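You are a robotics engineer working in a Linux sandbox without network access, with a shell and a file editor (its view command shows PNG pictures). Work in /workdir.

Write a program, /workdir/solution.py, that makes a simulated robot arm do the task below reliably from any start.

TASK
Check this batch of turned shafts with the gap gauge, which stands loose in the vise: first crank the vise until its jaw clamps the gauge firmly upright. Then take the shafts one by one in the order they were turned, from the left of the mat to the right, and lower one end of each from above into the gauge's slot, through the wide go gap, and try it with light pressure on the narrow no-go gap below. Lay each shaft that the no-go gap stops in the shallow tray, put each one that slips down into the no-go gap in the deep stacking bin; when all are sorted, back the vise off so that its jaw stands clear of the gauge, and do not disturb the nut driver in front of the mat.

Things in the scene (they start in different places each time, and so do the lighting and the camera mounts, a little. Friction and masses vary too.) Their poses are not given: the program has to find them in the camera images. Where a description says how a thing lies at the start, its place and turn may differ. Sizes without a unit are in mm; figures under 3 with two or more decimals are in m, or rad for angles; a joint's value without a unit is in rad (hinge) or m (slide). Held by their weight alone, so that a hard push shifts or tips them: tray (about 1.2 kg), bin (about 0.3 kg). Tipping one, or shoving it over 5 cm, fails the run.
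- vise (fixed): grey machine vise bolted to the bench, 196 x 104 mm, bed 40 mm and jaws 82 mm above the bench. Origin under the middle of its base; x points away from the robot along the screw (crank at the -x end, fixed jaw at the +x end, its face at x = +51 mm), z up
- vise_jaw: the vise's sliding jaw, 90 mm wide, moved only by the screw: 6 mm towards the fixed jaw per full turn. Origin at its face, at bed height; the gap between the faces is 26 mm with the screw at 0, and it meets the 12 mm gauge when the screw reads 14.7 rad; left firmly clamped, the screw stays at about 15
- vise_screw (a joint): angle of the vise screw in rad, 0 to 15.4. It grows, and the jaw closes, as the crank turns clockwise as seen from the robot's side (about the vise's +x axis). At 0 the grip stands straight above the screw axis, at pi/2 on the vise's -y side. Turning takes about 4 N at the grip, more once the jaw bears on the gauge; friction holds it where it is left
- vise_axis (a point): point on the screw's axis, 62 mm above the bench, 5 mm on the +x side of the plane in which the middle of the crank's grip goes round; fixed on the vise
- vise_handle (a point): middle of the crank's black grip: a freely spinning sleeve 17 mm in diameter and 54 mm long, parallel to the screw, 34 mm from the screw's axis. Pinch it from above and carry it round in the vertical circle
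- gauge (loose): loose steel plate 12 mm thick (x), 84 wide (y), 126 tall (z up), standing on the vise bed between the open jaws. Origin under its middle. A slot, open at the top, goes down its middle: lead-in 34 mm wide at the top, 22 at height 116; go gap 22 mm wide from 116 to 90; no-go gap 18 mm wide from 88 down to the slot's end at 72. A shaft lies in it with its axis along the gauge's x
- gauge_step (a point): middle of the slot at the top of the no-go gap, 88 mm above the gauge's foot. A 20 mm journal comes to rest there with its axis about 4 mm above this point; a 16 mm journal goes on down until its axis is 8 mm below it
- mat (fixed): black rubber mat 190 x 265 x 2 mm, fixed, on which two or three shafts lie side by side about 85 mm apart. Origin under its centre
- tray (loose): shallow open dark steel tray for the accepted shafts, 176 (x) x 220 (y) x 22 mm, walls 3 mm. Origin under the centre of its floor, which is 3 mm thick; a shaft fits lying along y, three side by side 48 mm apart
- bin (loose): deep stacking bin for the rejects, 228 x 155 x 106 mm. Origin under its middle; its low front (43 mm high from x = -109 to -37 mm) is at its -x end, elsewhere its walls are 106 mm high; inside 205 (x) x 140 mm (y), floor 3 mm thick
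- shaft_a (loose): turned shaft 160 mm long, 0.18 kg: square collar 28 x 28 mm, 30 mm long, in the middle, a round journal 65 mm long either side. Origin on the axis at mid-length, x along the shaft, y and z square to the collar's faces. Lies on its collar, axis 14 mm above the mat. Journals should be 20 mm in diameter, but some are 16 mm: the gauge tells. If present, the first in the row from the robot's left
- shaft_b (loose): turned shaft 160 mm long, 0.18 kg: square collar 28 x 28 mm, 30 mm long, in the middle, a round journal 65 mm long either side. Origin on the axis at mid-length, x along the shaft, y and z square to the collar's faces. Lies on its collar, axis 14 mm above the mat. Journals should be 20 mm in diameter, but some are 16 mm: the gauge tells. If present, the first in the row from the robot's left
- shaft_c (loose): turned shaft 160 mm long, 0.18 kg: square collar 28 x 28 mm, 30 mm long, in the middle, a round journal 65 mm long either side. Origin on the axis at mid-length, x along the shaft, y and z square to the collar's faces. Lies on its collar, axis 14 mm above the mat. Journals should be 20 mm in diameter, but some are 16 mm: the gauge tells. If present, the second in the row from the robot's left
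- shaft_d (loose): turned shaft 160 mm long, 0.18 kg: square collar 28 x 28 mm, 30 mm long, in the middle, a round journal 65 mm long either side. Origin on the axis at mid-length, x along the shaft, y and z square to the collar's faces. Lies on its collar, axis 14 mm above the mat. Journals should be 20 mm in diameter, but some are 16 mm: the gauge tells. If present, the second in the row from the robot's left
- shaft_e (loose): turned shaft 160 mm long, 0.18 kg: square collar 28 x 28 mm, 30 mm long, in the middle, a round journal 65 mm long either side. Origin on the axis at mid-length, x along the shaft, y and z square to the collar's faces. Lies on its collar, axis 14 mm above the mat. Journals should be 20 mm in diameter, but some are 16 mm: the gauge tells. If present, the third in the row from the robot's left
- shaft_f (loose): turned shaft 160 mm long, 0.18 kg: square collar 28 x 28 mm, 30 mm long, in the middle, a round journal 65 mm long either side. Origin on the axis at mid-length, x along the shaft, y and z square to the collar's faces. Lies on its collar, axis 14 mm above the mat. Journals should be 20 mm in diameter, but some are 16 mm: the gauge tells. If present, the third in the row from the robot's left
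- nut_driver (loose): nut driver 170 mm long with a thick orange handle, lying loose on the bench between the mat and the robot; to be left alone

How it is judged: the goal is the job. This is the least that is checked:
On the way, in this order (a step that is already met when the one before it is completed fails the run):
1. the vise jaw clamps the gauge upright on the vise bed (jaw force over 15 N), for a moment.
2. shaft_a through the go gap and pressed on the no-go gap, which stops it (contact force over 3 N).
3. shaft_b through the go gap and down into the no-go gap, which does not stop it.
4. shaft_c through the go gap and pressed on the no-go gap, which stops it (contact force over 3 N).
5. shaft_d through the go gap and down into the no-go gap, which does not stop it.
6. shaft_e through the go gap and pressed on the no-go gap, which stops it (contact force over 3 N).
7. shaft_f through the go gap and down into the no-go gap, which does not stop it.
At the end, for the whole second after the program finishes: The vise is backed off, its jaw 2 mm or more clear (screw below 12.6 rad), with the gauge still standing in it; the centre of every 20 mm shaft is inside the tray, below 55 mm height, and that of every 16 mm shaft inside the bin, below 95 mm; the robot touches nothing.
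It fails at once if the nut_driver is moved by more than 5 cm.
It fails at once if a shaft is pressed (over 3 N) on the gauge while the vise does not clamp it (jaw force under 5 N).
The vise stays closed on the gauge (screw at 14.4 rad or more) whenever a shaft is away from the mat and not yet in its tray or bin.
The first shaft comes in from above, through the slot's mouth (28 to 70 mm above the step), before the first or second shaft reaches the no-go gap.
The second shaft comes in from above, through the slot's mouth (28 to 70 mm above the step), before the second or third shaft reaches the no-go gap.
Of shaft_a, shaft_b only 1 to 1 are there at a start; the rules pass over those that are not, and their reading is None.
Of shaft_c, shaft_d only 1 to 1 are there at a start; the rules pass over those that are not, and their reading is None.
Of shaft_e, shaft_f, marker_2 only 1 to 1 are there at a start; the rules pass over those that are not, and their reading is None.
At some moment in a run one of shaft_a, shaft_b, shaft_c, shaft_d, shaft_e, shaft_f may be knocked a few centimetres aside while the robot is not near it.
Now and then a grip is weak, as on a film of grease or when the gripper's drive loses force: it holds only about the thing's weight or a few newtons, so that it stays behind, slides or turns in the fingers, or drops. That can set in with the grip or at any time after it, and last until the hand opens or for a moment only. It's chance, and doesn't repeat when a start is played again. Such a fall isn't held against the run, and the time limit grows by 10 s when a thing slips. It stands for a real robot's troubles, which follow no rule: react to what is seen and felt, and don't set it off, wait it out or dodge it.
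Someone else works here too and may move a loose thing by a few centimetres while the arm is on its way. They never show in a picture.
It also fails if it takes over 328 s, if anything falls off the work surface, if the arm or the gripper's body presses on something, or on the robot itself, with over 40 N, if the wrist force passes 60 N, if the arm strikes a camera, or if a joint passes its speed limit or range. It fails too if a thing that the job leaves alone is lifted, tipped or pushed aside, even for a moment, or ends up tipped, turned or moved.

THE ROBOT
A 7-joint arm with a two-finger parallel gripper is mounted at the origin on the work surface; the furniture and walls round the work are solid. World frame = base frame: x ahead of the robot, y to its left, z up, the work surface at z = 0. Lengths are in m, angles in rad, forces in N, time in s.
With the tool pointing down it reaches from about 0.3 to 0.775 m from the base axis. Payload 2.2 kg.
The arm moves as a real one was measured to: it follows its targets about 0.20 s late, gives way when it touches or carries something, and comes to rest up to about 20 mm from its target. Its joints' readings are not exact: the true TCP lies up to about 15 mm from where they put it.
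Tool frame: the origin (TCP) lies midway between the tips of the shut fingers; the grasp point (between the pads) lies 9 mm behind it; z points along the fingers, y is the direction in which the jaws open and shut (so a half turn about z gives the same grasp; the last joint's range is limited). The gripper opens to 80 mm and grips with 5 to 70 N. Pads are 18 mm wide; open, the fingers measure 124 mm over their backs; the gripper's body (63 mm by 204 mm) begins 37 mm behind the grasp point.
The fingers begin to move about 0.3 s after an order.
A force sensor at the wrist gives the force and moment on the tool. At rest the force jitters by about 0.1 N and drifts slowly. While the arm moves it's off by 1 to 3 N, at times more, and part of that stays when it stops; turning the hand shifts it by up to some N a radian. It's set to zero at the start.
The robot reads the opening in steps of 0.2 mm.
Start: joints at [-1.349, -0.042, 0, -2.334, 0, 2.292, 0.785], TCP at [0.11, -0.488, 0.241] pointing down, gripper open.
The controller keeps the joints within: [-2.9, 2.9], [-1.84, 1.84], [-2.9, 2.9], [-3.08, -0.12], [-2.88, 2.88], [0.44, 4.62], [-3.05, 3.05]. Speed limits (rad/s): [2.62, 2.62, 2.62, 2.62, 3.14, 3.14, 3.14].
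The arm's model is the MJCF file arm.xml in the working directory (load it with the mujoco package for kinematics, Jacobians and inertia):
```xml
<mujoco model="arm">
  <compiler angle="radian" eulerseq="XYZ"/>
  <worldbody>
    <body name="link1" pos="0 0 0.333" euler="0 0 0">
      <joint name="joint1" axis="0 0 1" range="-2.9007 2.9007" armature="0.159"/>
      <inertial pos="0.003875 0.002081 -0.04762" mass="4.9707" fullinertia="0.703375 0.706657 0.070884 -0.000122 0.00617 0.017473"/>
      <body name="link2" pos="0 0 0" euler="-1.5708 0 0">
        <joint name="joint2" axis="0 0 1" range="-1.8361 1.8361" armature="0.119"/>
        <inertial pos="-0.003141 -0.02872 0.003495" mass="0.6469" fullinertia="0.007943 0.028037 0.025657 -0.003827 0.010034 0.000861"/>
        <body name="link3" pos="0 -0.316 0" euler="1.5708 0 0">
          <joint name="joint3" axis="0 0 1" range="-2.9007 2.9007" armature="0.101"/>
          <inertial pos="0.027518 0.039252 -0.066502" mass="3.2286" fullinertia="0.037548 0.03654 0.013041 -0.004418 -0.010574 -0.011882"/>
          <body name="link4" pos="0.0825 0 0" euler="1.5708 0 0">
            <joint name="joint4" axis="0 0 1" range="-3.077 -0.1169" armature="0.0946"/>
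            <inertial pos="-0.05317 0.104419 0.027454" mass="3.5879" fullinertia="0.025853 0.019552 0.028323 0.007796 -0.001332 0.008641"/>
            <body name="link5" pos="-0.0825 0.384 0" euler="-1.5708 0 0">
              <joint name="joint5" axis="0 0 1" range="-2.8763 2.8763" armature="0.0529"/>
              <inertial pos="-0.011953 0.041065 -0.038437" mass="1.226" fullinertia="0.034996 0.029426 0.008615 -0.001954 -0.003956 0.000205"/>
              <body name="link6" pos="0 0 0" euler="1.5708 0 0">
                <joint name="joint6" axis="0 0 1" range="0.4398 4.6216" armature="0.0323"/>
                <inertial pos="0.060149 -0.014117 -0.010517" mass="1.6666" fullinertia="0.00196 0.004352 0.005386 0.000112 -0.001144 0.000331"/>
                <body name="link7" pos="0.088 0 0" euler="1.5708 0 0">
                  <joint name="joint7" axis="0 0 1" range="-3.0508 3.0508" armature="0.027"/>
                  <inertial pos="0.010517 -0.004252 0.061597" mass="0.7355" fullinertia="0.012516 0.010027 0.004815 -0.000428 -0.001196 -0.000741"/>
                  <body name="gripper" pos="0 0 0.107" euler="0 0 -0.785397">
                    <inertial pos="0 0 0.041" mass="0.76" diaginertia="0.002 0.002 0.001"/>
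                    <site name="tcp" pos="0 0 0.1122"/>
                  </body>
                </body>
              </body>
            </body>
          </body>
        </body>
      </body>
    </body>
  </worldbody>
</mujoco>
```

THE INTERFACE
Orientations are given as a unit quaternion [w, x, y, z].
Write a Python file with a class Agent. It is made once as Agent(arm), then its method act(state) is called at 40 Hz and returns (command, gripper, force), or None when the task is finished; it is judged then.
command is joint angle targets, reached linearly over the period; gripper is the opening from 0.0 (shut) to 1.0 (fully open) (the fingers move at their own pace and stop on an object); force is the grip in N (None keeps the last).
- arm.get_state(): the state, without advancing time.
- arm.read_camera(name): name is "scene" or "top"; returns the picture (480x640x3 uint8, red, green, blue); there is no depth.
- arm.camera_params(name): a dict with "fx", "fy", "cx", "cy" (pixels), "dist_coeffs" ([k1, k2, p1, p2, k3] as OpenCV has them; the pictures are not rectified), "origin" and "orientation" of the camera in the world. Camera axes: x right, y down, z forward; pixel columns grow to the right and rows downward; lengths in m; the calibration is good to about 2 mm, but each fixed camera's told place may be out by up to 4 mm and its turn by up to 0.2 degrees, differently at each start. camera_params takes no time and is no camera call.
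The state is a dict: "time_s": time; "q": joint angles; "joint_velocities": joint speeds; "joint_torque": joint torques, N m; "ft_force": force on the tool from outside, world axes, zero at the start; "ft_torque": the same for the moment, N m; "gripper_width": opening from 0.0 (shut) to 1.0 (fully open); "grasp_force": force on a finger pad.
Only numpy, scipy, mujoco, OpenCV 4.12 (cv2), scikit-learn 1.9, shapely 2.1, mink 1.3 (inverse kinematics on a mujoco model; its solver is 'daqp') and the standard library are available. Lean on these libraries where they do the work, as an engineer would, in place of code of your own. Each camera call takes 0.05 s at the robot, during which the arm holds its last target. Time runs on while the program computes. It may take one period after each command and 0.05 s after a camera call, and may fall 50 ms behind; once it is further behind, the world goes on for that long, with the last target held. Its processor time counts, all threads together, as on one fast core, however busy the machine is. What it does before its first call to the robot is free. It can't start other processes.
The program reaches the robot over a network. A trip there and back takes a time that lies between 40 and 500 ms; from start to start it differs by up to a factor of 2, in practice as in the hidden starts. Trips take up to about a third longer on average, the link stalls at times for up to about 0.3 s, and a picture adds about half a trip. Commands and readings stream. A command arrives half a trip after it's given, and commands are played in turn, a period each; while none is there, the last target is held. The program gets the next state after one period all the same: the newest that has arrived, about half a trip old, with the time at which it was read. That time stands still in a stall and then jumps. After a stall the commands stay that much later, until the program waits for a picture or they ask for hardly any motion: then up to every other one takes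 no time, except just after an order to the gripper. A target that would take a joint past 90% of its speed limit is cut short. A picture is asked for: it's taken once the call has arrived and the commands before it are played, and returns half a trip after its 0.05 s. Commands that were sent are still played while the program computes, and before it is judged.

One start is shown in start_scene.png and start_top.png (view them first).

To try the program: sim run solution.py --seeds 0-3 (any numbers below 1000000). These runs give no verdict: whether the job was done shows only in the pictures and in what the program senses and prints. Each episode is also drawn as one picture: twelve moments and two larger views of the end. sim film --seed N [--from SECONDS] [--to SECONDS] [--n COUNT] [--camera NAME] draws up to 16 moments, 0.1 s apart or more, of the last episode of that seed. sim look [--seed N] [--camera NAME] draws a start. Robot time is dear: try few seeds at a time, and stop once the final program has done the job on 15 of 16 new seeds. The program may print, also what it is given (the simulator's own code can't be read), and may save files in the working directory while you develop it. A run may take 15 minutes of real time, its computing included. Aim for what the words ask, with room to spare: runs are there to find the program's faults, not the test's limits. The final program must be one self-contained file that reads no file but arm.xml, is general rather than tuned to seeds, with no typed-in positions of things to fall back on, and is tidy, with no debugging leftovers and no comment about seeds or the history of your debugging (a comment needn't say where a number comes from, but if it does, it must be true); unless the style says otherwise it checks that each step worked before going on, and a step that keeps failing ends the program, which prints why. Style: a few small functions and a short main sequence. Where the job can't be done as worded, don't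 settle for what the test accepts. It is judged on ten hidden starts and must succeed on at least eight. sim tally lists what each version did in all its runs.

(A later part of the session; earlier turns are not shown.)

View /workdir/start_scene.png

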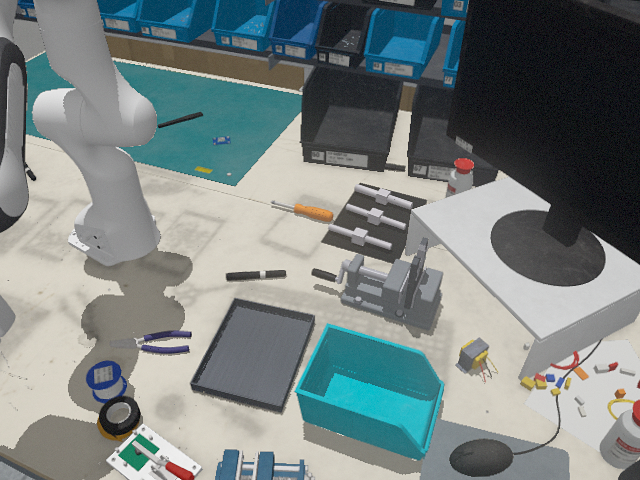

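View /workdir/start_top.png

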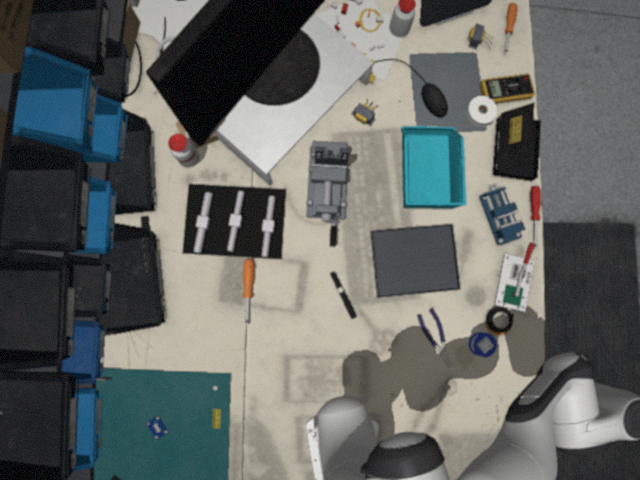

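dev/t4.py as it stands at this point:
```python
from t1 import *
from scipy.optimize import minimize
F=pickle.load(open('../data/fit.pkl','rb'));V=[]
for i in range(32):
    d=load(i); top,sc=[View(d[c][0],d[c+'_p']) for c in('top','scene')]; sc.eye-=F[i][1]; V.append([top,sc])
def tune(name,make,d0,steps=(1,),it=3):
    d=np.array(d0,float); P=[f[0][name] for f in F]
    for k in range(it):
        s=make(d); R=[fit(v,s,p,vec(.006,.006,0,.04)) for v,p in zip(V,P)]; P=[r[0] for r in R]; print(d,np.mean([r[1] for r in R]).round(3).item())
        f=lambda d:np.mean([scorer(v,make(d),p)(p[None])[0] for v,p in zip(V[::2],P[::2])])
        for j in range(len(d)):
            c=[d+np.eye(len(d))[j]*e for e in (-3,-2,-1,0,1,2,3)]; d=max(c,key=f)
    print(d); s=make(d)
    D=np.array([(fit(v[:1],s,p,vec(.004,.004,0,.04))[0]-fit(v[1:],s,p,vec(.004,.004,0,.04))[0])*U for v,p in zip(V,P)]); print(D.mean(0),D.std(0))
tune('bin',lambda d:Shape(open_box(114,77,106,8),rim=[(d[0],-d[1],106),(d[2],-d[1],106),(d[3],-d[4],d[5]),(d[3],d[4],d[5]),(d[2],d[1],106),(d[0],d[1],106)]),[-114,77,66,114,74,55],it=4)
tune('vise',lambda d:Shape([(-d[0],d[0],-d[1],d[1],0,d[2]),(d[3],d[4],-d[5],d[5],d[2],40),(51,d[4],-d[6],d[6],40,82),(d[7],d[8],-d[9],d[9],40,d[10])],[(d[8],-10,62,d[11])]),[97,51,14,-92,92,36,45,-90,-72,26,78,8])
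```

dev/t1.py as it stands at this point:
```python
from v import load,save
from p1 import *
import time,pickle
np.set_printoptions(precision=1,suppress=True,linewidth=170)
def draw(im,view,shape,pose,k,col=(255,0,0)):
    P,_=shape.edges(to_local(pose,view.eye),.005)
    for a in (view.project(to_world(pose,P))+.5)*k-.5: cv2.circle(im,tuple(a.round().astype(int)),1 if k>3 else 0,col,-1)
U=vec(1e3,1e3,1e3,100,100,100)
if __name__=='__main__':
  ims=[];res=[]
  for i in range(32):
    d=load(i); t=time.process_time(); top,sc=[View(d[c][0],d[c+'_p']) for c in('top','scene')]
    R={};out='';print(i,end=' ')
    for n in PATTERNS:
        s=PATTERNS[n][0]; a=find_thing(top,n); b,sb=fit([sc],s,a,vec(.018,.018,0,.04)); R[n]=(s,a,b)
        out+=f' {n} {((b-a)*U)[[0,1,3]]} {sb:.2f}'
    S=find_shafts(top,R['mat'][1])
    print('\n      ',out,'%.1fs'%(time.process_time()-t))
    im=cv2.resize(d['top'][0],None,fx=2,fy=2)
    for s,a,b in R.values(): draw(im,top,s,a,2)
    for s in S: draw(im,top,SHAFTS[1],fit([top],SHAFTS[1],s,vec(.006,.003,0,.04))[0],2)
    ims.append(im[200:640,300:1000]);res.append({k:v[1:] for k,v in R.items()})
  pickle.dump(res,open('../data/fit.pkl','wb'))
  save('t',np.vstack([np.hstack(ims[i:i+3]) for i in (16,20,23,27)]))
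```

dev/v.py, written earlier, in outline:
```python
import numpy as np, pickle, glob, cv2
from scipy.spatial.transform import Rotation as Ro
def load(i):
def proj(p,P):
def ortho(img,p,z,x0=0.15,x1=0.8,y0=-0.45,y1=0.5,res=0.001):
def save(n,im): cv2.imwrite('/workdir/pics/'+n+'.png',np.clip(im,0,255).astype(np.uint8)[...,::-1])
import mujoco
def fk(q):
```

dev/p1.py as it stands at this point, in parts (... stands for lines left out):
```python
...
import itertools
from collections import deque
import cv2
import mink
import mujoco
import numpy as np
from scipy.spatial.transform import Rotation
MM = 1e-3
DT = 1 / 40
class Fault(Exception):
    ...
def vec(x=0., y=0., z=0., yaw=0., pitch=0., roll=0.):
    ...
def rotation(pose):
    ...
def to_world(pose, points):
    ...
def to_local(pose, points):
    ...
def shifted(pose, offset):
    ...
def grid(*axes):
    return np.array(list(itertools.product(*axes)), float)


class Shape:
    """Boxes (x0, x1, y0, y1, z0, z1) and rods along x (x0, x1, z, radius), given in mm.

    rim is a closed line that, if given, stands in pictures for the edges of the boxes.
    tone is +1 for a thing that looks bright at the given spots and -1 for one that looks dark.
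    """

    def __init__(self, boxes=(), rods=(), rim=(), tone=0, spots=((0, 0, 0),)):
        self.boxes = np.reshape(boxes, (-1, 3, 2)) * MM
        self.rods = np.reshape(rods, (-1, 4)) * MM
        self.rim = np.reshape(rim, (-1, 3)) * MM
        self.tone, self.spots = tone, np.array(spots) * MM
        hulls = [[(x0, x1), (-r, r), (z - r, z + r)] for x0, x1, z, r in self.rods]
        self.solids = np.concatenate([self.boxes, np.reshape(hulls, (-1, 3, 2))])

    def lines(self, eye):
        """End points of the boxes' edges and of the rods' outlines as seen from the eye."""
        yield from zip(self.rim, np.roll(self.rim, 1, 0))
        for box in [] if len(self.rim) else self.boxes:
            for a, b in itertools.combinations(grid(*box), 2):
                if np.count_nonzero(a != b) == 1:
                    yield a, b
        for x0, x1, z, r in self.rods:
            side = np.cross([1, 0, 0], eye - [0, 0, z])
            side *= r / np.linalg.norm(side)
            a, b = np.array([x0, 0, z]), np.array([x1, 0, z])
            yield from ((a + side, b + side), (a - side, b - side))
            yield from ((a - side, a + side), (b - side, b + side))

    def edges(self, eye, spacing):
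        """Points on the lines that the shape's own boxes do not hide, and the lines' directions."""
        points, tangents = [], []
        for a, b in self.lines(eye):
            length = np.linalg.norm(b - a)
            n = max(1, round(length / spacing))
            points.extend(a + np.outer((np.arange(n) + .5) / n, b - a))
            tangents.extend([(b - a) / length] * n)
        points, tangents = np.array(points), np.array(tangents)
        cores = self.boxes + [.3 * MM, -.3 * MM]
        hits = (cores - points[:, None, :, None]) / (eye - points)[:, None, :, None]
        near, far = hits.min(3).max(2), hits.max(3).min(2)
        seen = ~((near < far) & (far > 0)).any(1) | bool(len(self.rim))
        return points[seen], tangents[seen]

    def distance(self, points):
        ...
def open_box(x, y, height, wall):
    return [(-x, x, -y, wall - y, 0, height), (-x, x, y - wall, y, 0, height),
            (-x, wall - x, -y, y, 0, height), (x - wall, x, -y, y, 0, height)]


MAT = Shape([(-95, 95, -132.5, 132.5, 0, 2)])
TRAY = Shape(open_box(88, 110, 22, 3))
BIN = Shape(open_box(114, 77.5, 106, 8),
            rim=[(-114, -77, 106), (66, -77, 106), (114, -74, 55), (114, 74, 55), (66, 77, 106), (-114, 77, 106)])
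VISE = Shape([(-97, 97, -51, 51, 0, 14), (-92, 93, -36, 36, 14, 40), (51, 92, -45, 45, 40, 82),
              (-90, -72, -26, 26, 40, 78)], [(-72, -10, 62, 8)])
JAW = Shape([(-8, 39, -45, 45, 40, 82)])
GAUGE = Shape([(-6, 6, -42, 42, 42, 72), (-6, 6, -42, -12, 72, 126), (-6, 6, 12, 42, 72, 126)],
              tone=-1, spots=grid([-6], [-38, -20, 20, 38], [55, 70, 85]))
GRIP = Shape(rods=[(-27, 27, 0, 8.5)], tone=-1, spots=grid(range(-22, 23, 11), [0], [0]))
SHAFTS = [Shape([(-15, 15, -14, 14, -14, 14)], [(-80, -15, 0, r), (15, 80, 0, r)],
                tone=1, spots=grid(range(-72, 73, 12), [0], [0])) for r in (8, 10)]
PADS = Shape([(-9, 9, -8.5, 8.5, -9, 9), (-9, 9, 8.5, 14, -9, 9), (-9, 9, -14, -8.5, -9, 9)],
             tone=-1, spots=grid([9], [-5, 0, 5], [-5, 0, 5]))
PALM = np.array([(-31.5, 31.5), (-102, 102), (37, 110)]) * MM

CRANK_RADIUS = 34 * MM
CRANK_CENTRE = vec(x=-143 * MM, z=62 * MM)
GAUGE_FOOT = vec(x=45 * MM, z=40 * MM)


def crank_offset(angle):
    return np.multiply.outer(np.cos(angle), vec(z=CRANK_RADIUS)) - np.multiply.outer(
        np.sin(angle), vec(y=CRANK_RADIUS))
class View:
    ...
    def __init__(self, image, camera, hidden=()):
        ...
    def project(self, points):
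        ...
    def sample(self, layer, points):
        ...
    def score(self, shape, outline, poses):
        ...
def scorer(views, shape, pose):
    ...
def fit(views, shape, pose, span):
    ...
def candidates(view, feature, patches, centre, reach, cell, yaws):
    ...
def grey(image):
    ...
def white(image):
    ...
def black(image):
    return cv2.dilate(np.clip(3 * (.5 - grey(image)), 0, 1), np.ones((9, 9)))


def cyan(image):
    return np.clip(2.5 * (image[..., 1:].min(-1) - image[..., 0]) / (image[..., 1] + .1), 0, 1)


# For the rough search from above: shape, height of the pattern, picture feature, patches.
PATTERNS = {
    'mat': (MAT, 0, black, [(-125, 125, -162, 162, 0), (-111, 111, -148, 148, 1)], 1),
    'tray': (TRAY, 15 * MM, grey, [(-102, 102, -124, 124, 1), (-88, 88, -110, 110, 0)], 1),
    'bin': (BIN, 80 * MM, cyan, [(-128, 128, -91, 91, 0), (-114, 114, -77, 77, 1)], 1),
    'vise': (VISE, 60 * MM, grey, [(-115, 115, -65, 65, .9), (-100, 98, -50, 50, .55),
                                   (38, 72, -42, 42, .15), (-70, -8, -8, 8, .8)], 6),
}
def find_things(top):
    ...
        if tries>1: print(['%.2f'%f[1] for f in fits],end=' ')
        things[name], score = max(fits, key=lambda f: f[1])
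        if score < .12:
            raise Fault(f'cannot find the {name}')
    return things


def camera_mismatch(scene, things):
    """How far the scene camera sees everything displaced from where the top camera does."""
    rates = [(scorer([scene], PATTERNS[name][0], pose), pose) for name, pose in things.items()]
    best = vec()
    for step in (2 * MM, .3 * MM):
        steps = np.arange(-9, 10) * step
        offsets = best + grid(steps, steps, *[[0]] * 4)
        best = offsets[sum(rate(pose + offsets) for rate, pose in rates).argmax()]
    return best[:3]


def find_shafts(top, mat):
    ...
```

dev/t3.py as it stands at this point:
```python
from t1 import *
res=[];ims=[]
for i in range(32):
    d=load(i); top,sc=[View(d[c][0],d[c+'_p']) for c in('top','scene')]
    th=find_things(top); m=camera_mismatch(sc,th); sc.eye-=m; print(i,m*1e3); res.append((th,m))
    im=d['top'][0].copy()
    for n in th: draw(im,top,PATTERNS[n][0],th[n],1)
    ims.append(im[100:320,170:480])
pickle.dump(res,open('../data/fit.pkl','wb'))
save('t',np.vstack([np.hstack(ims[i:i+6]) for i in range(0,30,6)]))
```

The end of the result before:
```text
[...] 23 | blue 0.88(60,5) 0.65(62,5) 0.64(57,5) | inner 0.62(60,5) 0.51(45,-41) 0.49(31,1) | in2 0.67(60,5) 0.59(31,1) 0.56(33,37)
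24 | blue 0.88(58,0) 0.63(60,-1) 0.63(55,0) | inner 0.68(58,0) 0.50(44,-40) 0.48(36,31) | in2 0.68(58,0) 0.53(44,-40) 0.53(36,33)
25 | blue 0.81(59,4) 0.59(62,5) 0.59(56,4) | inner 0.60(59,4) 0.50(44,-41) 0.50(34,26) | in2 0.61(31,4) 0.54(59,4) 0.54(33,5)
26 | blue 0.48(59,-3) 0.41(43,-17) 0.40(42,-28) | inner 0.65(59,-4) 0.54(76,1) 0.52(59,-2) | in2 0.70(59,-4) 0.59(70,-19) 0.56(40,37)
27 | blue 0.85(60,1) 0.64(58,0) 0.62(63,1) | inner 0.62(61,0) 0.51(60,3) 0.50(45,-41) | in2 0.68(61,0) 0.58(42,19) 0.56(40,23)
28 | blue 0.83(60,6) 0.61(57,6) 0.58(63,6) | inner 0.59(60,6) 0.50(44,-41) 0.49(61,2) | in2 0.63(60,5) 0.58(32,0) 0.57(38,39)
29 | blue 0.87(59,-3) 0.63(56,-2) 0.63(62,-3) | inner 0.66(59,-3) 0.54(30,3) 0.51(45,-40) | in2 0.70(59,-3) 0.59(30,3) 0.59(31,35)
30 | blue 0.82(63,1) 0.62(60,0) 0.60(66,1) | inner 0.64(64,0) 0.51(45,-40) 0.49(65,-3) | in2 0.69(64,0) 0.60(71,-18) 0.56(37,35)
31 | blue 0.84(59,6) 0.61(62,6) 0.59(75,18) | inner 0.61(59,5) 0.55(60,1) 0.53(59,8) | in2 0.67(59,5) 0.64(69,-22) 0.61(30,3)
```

```bash
cd /workdir/dev; python - <<'E'
s=open('p1.py').read()
i=s.index("# For the rough search");j=s.index("def camera_mismatch")
s=s[:i]+'''def steely(image):
    """How much bluer than the bench a grey thing is; shadows on the bench are not."""
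    image = image / np.percentile(image[::3, ::3], 80, axis=(0, 1)).astype(np.float32)
    return np.clip(5 * (image[..., 2] - image[..., 0]) / (image.mean(-1) + .15), 0, 1) * (1 - cyan(image))


# How the large things look from above: the height of the pattern, then (feature, patches).
LOOKS = {
    'mat': (0, [(black, [(-125, 125, -162, 162, 0), (-111, 111, -148, 148, 1)])]),
    'tray': (15 * MM, [(grey, [(-102, 102, -124, 124, 1), (-88, 88, -110, 110, 0)])]),
    'bin': (80 * MM, [(cyan, [(-128, 128, -91, 91, 0), (-114, 114, -77, 77, 1)])]),
    'vise': (60 * MM, [(steely, [(-112, 112, -64, 64, 0), (-100, 98, -50, 50, 1)]),
                       (grey, [(-104, 104, -54, 54, .7), (-100, 98, -47, 47, .55), (38, 70, -42, 42, .15),
                               (-13, -6, -44, 44, .35), (-97, -90, -30, 30, .35), (-70, -8, -8, 8, .8)])]),
}
SHAPES = {'mat': MAT, 'tray': TRAY, 'bin': BIN, 'vise': VISE}


def find_things(top):
    """Search the arm's reach for the large things, keeping clear of those already found."""
    things = {}
    for name, (height, looks) in LOOKS.items():
        fits = []
        for feature, patches in looks:
            rough = candidates(top, feature, patches, [.45, 0, height], .45, 4 * MM, np.arange(-.78, .79, .06))
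            free = (pose - vec(z=height) for pose, _ in rough if .3 < np.hypot(*pose[:2]) < .78
                    and all(np.hypot(*(pose - other)[:2]) > .13 for other in things.values()))
            fits += [fit([top], SHAPES[name], pose, vec(12 * MM, 12 * MM, yaw=.1))
                     for pose in itertools.islice(free, 2)]
        things[name], score = max(fits, key=lambda f: f[1])
        if score < .12:
            raise Fault(f'cannot find the {name}')
    return things


'''+s[j:]
s=s.replace("PATTERNS[name][0]","SHAPES[name]")
open('p1.py','w').write(s)
E
sed -i 's/PATTERNS\[n\]\[0\]/SHAPES[n]/' t3.py; python t3.py | tr '\n' ' '; python t4.py
```

View /workdir/pics/t.png

```text
0 [-4.6  0.6  0. ] 1 [ 0.8 -1.4  0. ] 2 [-4.3  4.   0. ] 3 [ 6.3 -7.7  0. ] 4 [ 0.3 -5.4  0. ] 5 [1.1 1.1 0. ] 6 [ 2.6 -3.4  0. ] 7 [-1.7 -1.7  0. ] 8 [ 1.7 -2.   0. ] 9 [2.6 1.4 0. ] 10 [ 6.3 -2.   0. ] 11 [-5.7  1.1  0. ] 12 [ 2.6 -7.2  0. ] 13 [-2.3  0.   0. ] 14 [ 1.4 -4.   0. ] 15 [ 2.  -4.9  0. ] 16 [ 4.6 -1.1  0. ] 17 [6.3 4.  0. ] 18 [ 2.6 -8.3  0. ] 19 [-6.  -9.1  0. ] 20 [0.6 3.4 0. ] 21 [-3.7 -1.7  0. ] 22 [-0.6 -1.7  0. ] 23 [-2.   2.3  0. ] 24 [ 2.6 -4.   0. ] 25 [ 3.1 -6.3  0. ] 26 [  4.9 -10.6   0. ] 27 [1.4 0.9 0. ] 28 [7.7 1.7 0. ] 29 [ 6.  -7.4  0. ] 30 [ 0.3 -3.4  0. ] 31 [-5.4 -2.6  0. ] [-114.   77.   66.  114.   74.   55.] 0.3779999911785126
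[-113.   77.   65.  114.   71.   52.] 0.4020000100135803
[-112.   77.   62.  113.   68.   49.] 0.4300000071525574
[-112.   77.   59.  110.   69.   49.] 0.4440000057220459
[-111.   77.   60.  109.   69.   47.]
[-0.4 -0.4  0.   0.7  0.   0. ] [1.1 1.  0.  0.6 0.  0. ]
[ 97.  51.  14. -92.  92.  36.  45. -90. -72.  26.  78.   8.] 0.2240000069141388
[ 98.  51.  15. -92.  92.  36.  46. -93. -74.  26.  79.   6.] 0.2329999953508377
[ 99.  51.  14. -94.  92.  36.  46. -93. -74.  26.  80.   6.] 0.23399999737739563
[ 99.  51.  14. -94.  91.  36.  46. -93. -75.  26.  80.   6.]
[ 0.3 -0.8  0.  -0.1  0.   0. ] [2.1 1.9 0.  1.5 0.  0. ]
```

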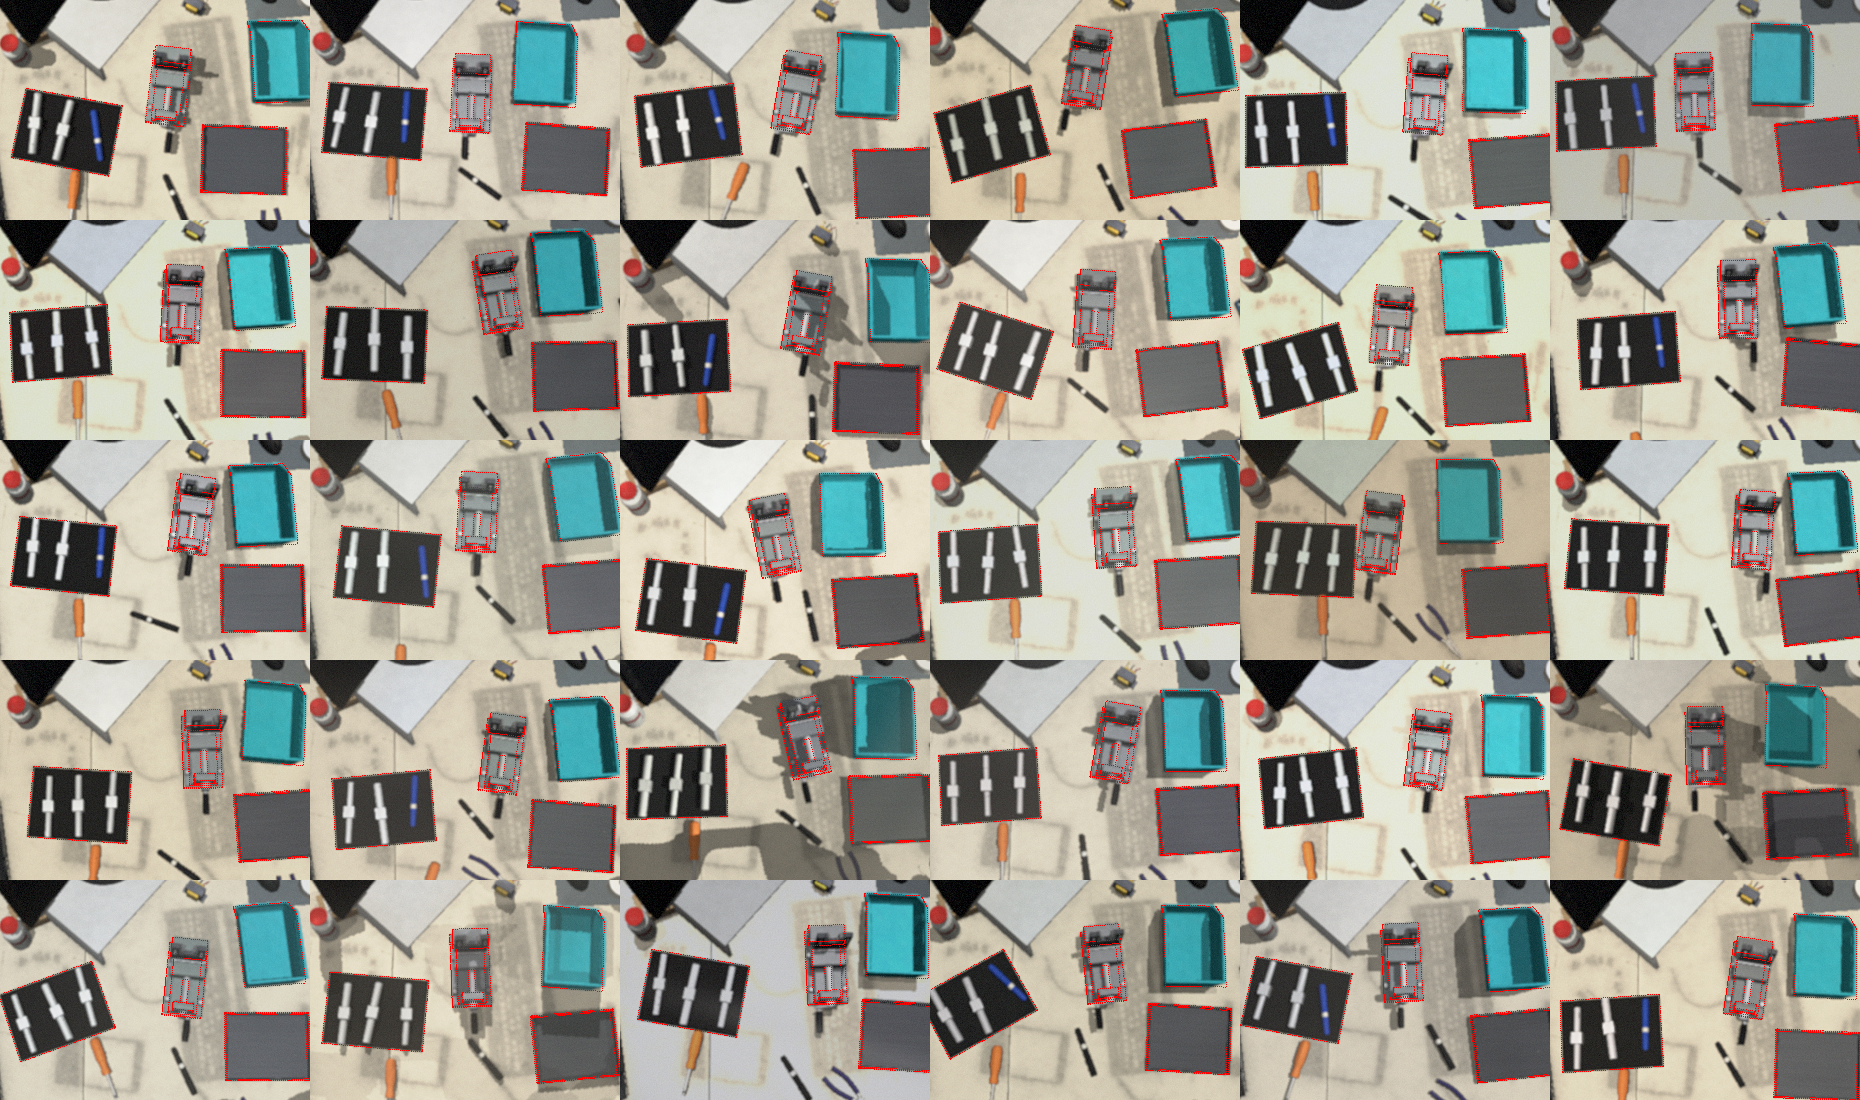

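```bash
cd /workdir/dev; python - <<'E'
s=open('p1.py').read()
s=s.replace("rim=[(-114, -77, 106), (66, -77, 106), (114, -74, 55), (114, 74, 55), (66, 77, 106), (-114, 77, 106)]","rim=[(-111, -77, 106), (60, -77, 106), (109, -69, 47), (109, 69, 47), (60, 77, 106), (-111, 77, 106)]")
s=s.replace("""[(-97, 97, -51, 51, 0, 14), (-92, 93, -36, 36, 14, 40), (51, 92, -45, 45, 40, 82),
              (-90, -72, -26, 26, 40, 78)], [(-72, -10, 62, 8)]""","""[(-98, 98, -52, 52, 0, 14), (-93, 92, -36, 36, 14, 40), (51, 92, -45, 45, 40, 82),
              (-93, -74, -26, 26, 40, 80)], [(-74, -10, 62, 7)]""")
open('p1.py','w').write(s)
E
python t3.py >/dev/null; cat > t6.py <<'E'
from t1 import *
F=pickle.load(open('../data/fit.pkl','rb'));ims=[]
for i in range(32):
    d=load(i); V=[View(d[c][0],d[c+'_p']) for c in('top','scene')]; V[1].eye-=F[i][1]
    vise=fit(V,VISE,F[i][0]['vise'],vec(.006,.006,0,.04))[0]
    c=shifted(vise,CRANK_CENTRE); A=np.arange(0,6.283,.02); s=scorer(V,GRIP,c)(shifted(c,crank_offset(A))); a=A[s.argmax()]
    g0=shifted(c,crank_offset(a)); g,sg=fit(V,GRIP,g0,vec(.009,.003,.003))
    far=np.abs((A-a+np.pi)%(2*np.pi)-np.pi)>.6
    G0=shifted(vise,GAUGE_FOOT); G,sG=fit(V,GAUGE,G0,vec(.006,.024))
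    Gt,_=fit(V[:1],GAUGE,G,vec(0,.006)); Gs,_=fit(V[1:],GAUGE,G,vec(0,.006))
    print(i,'%.2f %.2f %.2f'%(a,s.max(),s[far].max()),to_local(g0,g[:3])*1e3,'%.2f'%sg,to_local(G0,G[:3])*1e3,'%.2f'%sG,(to_local(G,Gt[:3])[1]*1e3).round(1),(to_local(G,Gs[:3])[1]*1e3).round(1))
    row=[]
    for v,cn in zip(V,('top','scene')):
        im=cv2.resize(d[cn][0],None,fx=4,fy=4,interpolation=cv2.INTER_CUBIC); draw(im,v,GRIP,g0,4); draw(im,v,GAUGE,G,4)
        u,w=(v.project(shifted(vise,vec(-.04,0,.08))[:3])*4).astype(int)
        row.append(im[w-240:w+240,u-130:u+130] if cn=='top' else im[w-240:w+240,u-330:u+270])
    ims.append(np.hstack(row))
save('t',np.vstack([np.hstack([ims[i],ims[j]]) for i,j in((3,4),(20,23),(25,16))]))
ims=[]
for f in sorted(glob.glob('../data/cal*')) if (glob:=__import__('glob')) else 0:
    from v import fk
    L,P,C=pickle.load(open(f,'rb'))
    for k in (1,2,3,5,6,8,9):
        q,w,a,b=P[k]; p,R=fk(q); h=np.r_[p-R[:,2]*.009,Rotation.from_matrix(R@np.diag([1,-1,-1])).as_euler('ZYX')]
        v=View(b,C['scene']); g,s=fit([v],PADS,h,vec(.024,.02)); print(k,(g-h)[:2]*1e3,'%.2f'%s)
        im=cv2.resize(b,None,fx=8,fy=8,interpolation=cv2.INTER_CUBIC); draw(im,v,PADS,g,8); u,w=(v.project(h[:3])*8).astype(int); ims.append(im[w-130:w+130,u-130:u+130])
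save('s',np.vstack([np.hstack(ims[:7]),np.hstack(ims[7:])]))
E
python t6.py
```

View /workdir/pics/t.png

View /workdir/pics/s.png

```text
0 2.70 0.50 0.43 [-6.  -0.6  2.1] 0.61 [-1.1  0.9  0. ] 0.28 0.0 -0.2
1 5.88 0.51 0.26 [-4.4  1.8 -0.8] 0.61 [-0.   4.2  0. ] 0.27 -0.3 1.8
2 4.36 0.47 0.32 [-3.8 -1.4  2.3] 0.52 [2. 5. 0.] 0.21 -0.7 0.7
3 4.52 0.43 0.31 [-3.2 -0.9  0.8] 0.48 [0.3 2.6 0. ] 0.25 -0.4 0.8
4 3.82 0.44 0.10 [-7.2 -1.8  3.1] 0.54 [ 0.1 -9.4  0. ] 0.29 0.0 0.6
5 2.88 0.43 0.16 [-5.1 -0.2  1.4] 0.53 [-0.8 -1.3  0. ] 0.24 0.9 -0.6
6 6.10 0.53 0.19 [-3.1  0.2  1.5] 0.61 [ 0.3 -2.3  0. ] 0.34 -0.2 0.0
7 6.04 0.44 0.17 [-4.8  0.1  0.1] 0.54 [-1.5 -0.2  0. ] 0.37 -0.3 0.6
8 0.38 0.53 0.09 [-3.6 -1.   1.2] 0.62 [0.2 5.9 0. ] 0.29 -0.2 0.0
9 5.82 0.41 0.30 [-3.9 -0.1  1.4] 0.49 [-0.5 -1.2  0. ] 0.18 -0.1 1.5
10 3.84 0.45 0.17 [-7.3 -1.2  3.1] 0.53 [-2.3 -6.6  0. ] 0.27 -1.3 0.0
11 1.84 0.50 0.23 [-3.8 -2.4  2. ] 0.61 [ 0.  -3.3  0. ] 0.34 0.0 -0.9
12 0.14 0.53 0.11 [-3.3 -0.6  0.9] 0.60 [ 0.3 -6.8  0. ] 0.38 0.0 0.0
13 0.16 0.36 0.14 [-4.8 -0.3  0. ] 0.43 [-0.6  6.8  0. ] 0.24 -0.2 -0.3
14 3.82 0.52 0.18 [-2.4 -0.7  0.6] 0.55 [0.3 0.8 0. ] 0.20 0.9 -1.3
15 3.12 0.42 0.12 [-5.4 -0.   0. ] 0.52 [  0.4 -10.5   0. ] 0.28 0.0 0.3
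16 3.42 0.43 0.27 [-5.4 -1.1  2.3] 0.54 [ 0.1 -4.8  0. ] 0.24 -0.7 4.0
17 1.30 0.50 0.13 [-2.4 -2.1  2.7] 0.59 [ 0.3 -9.   0. ] 0.34 0.6 -0.7
18 3.08 0.46 0.06 [-4.2 -0.6  2.1] 0.55 [-1.1 -8.   0. ] 0.24 -0.1 0.3
19 2.86 0.47 0.19 [-4.8 -0.   0.4] 0.55 [-1.5  5.7  0. ] 0.26 2.1 0.0
20 4.22 0.55 0.33 [-3.   0.6 -1.1] 0.60 [-1.1 -5.8  0. ] 0.15 3.1 0.0
21 0.46 0.48 0.23 [-3.9 -1.4  2.5] 0.57 [0.9 5.9 0. ] 0.28 0.3 -0.3
22 0.24 0.45 0.13 [-3.6 -2.3  3.4] 0.54 [0.  4.1 0. ] 0.26 0.0 0.0
23 4.40 0.47 0.31 [-4.7 -2.3  3.1] 0.59 [-0.5 -2.4  0. ] 0.22 0.2 -1.6
24 0.34 0.50 0.15 [-2.7 -1.3  1.9] 0.57 [0.3 5.3 0. ] 0.26 -1.4 0.5
25 3.08 0.40 0.20 [-4.7 -1.5  4. ] 0.52 [-0.2 -1.5  0. ] 0.23 0.0 0.3
26 4.10 0.45 0.15 [-5.4 -0.3  0.3] 0.56 [-0.8 -6.5  0. ] 0.36 0.0 -2.6
27 4.50 0.48 0.21 [-2.5 -2.7  3.3] 0.58 [-0.5 -3.1  0. ] 0.35 0.0 -2.4
28 3.42 0.46 0.12 [-3.9 -0.5  1. ] 0.53 [0.1 7.  0. ] 0.26 0.0 -3.6
29 2.92 0.48 0.14 [-5.1 -0.8  1.4] 0.60 [-0.9 -5.8  0. ] 0.22 -0.5 0.1
30 3.60 0.43 0.12 [-3.9 -2.3  2.8] 0.52 [ 0.4 -2.4  0. ] 0.34 0.0 -1.7
31 3.20 0.41 0.22 [-5.1 -0.1  0.8] 0.49 [-0.6 -9.3  0. ] 0.32 0.8 -0.4
1 [-5.9  8.1] 0.35
2 [-8.5  8.2] 0.37
3 [-9.4  7.6] 0.38
5 [-8.6 10.1] 0.39
6 [-5.3 10.5] 0.35
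8 [-1.6  7.6] 0.35
9 [-1.8  7.3] 0.34
1 [-1.6 -0.2] 0.37
2 [-3.7 -2.3] 0.36
3 [-4.3 -7.7] 0.37
5 [-4.8  1. ] 0.39
6 [-1.9  2. ] 0.29
8 [1.4 2. ] 0.35
9 [1.5 1. ] 0.33
```

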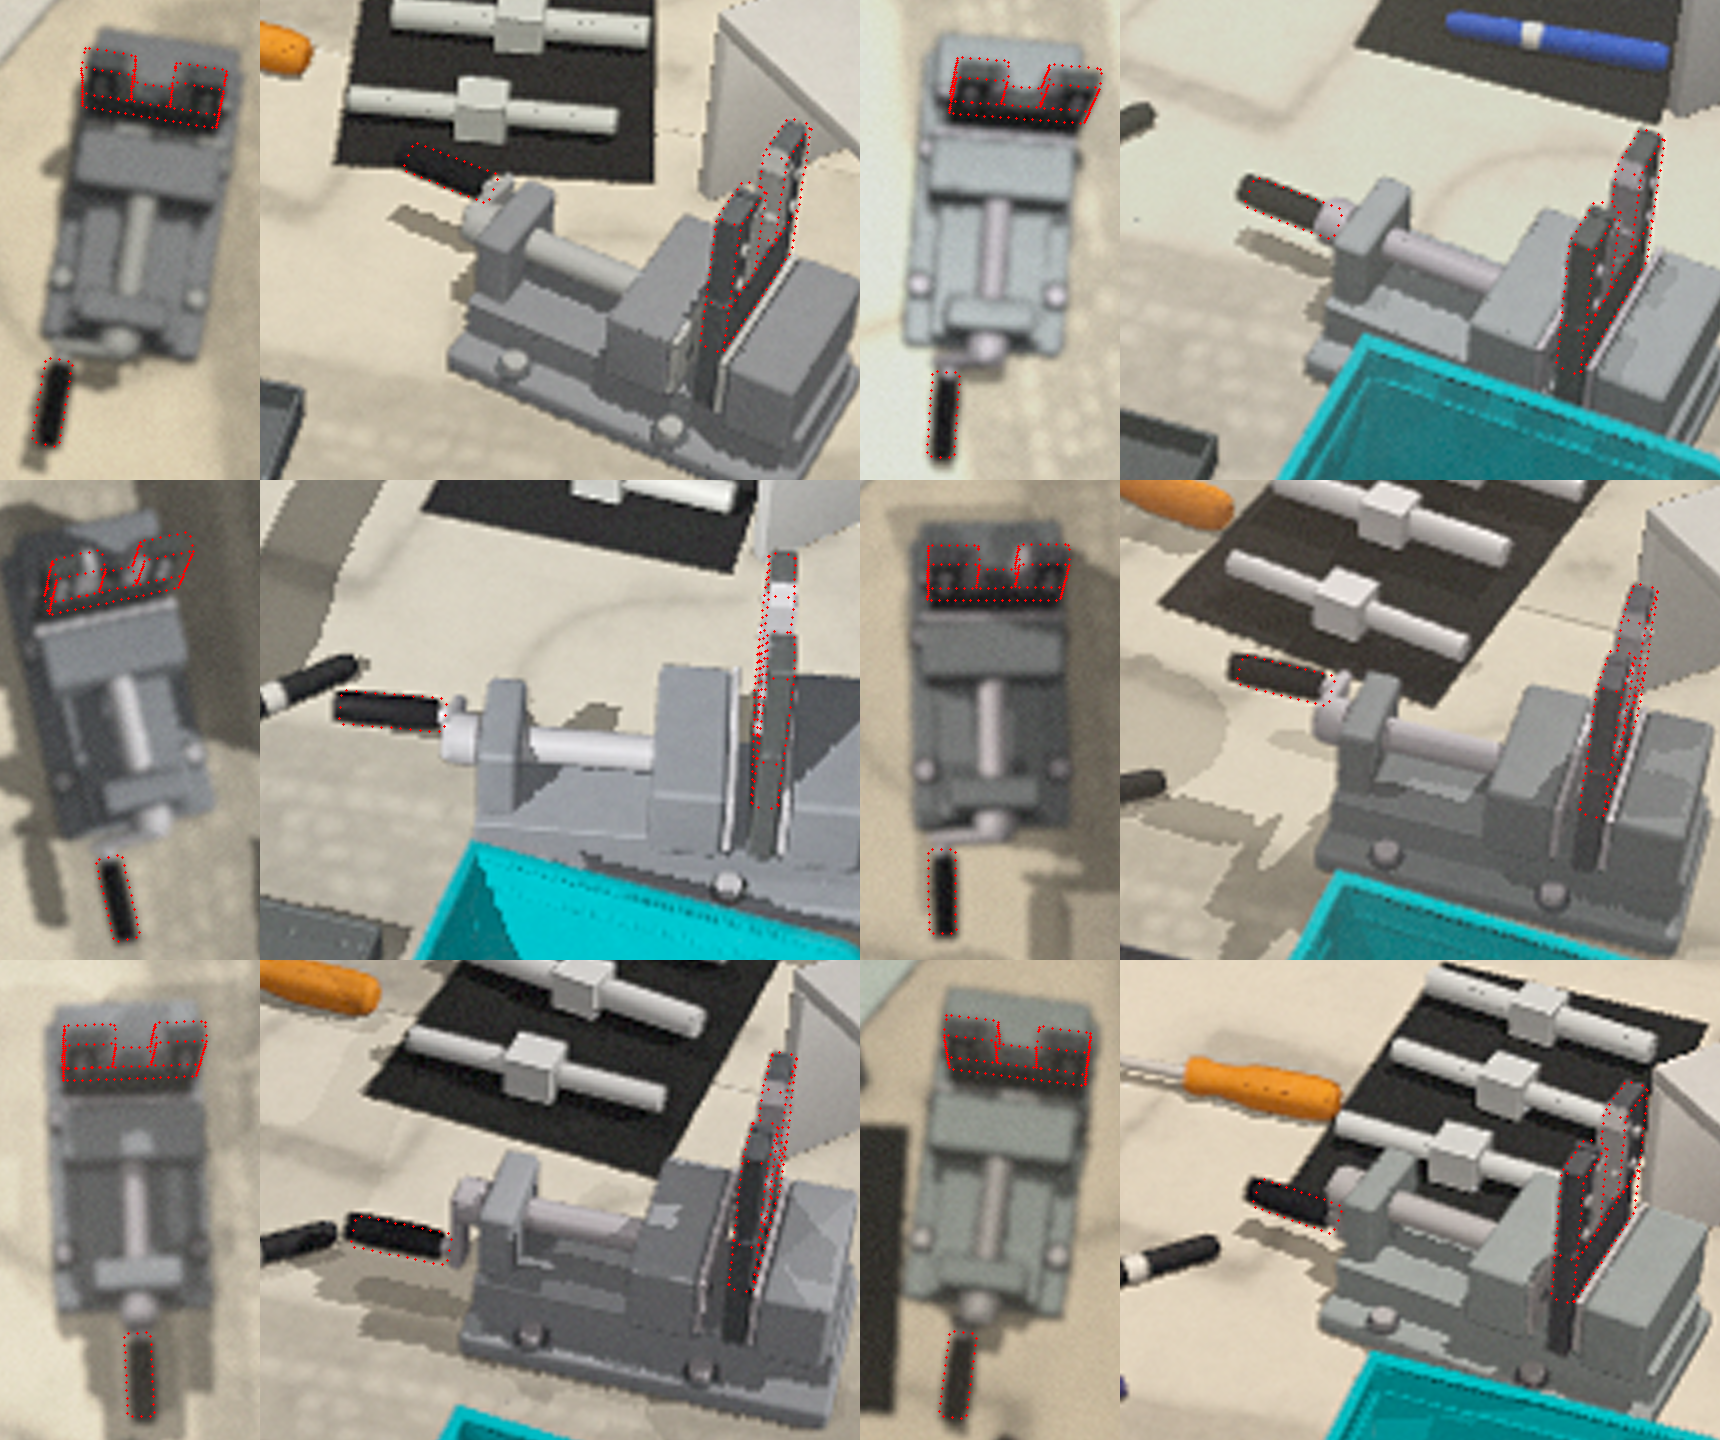

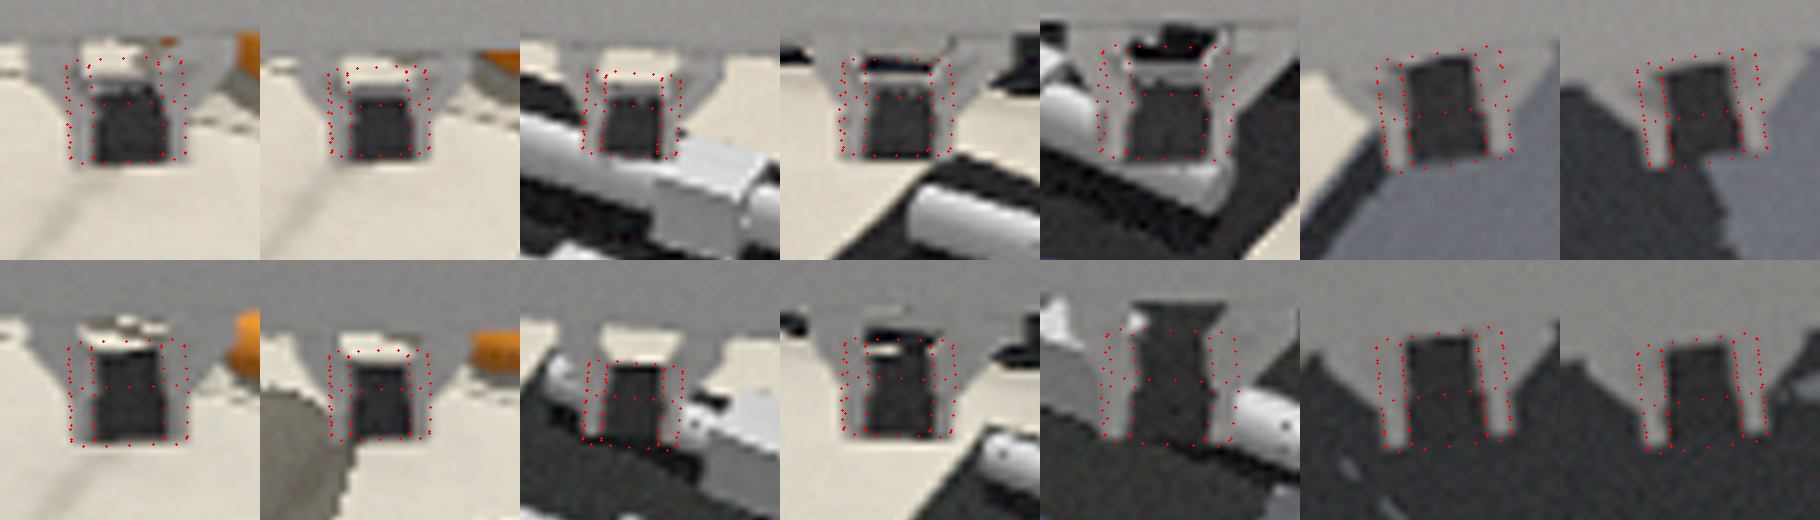

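```bash
cd /workdir/dev; python - <<'E'
s=open('p1.py').read()
s=s.replace('''    rim is a closed line that, if given, stands in pictures for the edges of the boxes.
''','''    wires are polylines that, if given, stand in pictures for the edges of the boxes.
''')
s=s.replace("rim=(), tone","wires=(), tone").replace("self.rim = np.reshape(rim, (-1, 3)) * MM","self.wires = [np.array(wire) * MM for wire in wires]")
s=s.replace('''        yield from zip(self.rim, np.roll(self.rim, 1, 0))
        for box in [] if len(self.rim) else self.boxes:''','''        for wire in self.wires:
            yield from itertools.pairwise(wire)
        for box in [] if self.wires else self.boxes:''')
s=s.replace("bool(len(self.rim))","bool(self.wires)")
i=s.index("BIN = ");j=s.index("VISE = ")
s=s[:i]+'''BIN = Shape(open_box(114, 77.5, 106, 8),
            wires=[[(-111, -77, 106), (60, -77, 106), (109, -69, 47), (109, 69, 47), (60, 77, 106),
                    (-111, 77, 106), (-111, -77, 106)]])
'''+s[j:]
s=s.replace("x=-143 * MM","x=-147 * MM")
open('p1.py','w').write(s)
E
cat > t7.py <<'E'
from t1 import *
import glob
from v import fk
S=[]
for f in sorted(glob.glob('../data/cal*')):
    L,P,C=pickle.load(open(f,'rb'))
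    for k in (1,2,3,5,6,8,9):
        q,w,a,b=P[k]; p,R=fk(q); h=np.r_[p-R[:,2]*.009,Rotation.from_matrix(R@np.diag([1,-1,-1])).as_euler('ZYX')]
        S.append((View(b,C['scene']),h,b))
def make(d):
    a,b,c,e,f,g,h=d
    return Shape([(-9,9,-30,30,-9,30)],wires=[[(9,-a,b),(9,-a,-9),(9,a,-9),(9,a,b)],[(9,-e,f),(9,-c,g),(9,-c,-9),(9,c,-9),(9,c,g),(9,e,f)],[(28,-60,h),(28,60,h)]],tone=-1,spots=grid([9],[-5,0,5],[-5,0,5]))
d=np.array([8,9,13,22,20,6,38.])
for it in range(5):
    s=make(d); R=[fit([v],s,h,vec(.024,.02)) for v,h,b in S]; print(d,np.mean([r[1] for r in R]))
    f=lambda d:np.mean([scorer([v],make(d),p)(p[None])[0] for (v,_,_),(p,_) in zip(S,R)])
    for j in range(len(d)): d=max([d+np.eye(len(d))[j]*e for e in range(-4,5)],key=f)
ims=[]
for (v,h,b),(g,sc) in zip(S,R):
    print(h[:3]*1e3,(g-h)[:2]*1e3,'%.2f'%sc)
    im=cv2.resize(b,None,fx=8,fy=8,interpolation=cv2.INTER_CUBIC); draw(im,v,s,g,8); u,w=(v.project(h[:3])*8).astype(int); ims.append(im[w-160:w+100,u-130:u+130])
save('s',np.vstack([np.hstack(ims[:7]),np.hstack(ims[7:])]))
E
python t7.py
```

View /workdir/pics/s.png

```text
[ 8.  9. 13. 22. 20.  6. 38.] 0.32014698
[ 9. 13.  9. 25. 17.  2. 40.] 0.37958384
[ 9. 13.  9. 25. 15.  1. 41.] 0.38858277
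[ 9. 13.  9. 25. 15. -3. 42.] 0.39406037
[ 9. 13.  9. 24. 15. -3. 42.] 0.39434832
[415.9  -0.2 206.6] [-5.6  8.7] 0.43
[355.6 137.4  86.7] [-7.8  6.6] 0.43
[515.7 296.2 104.5] [-8.1  6.9] 0.46
[504.1 151.1 220.1] [-6.7  5.9] 0.41
[615.2   0.6 262.3] [-5.  10.3] 0.42
[ 401.3 -199.5  121. ] [-3.9 11.3] 0.36
[ 394.3 -196.2   47.5] [-4.5 11.2] 0.33
[415.9  -0.2 206.6] [-2.3  1.5] 0.42
[355.6 137.4  86.7] [-3.9 -0.3] 0.44
[515.8 296.3 104.5] [-6.5 -2.2] 0.41
[504.  151.1 220.2] [-3.6  0.2] 0.43
[615.2   0.7 262.3] [-2.4  4.4] 0.36
[ 401.2 -199.5  121. ] [-2.   6.8] 0.30
[ 394.2 -196.2   47.5] [-3.   6.7] 0.32
```

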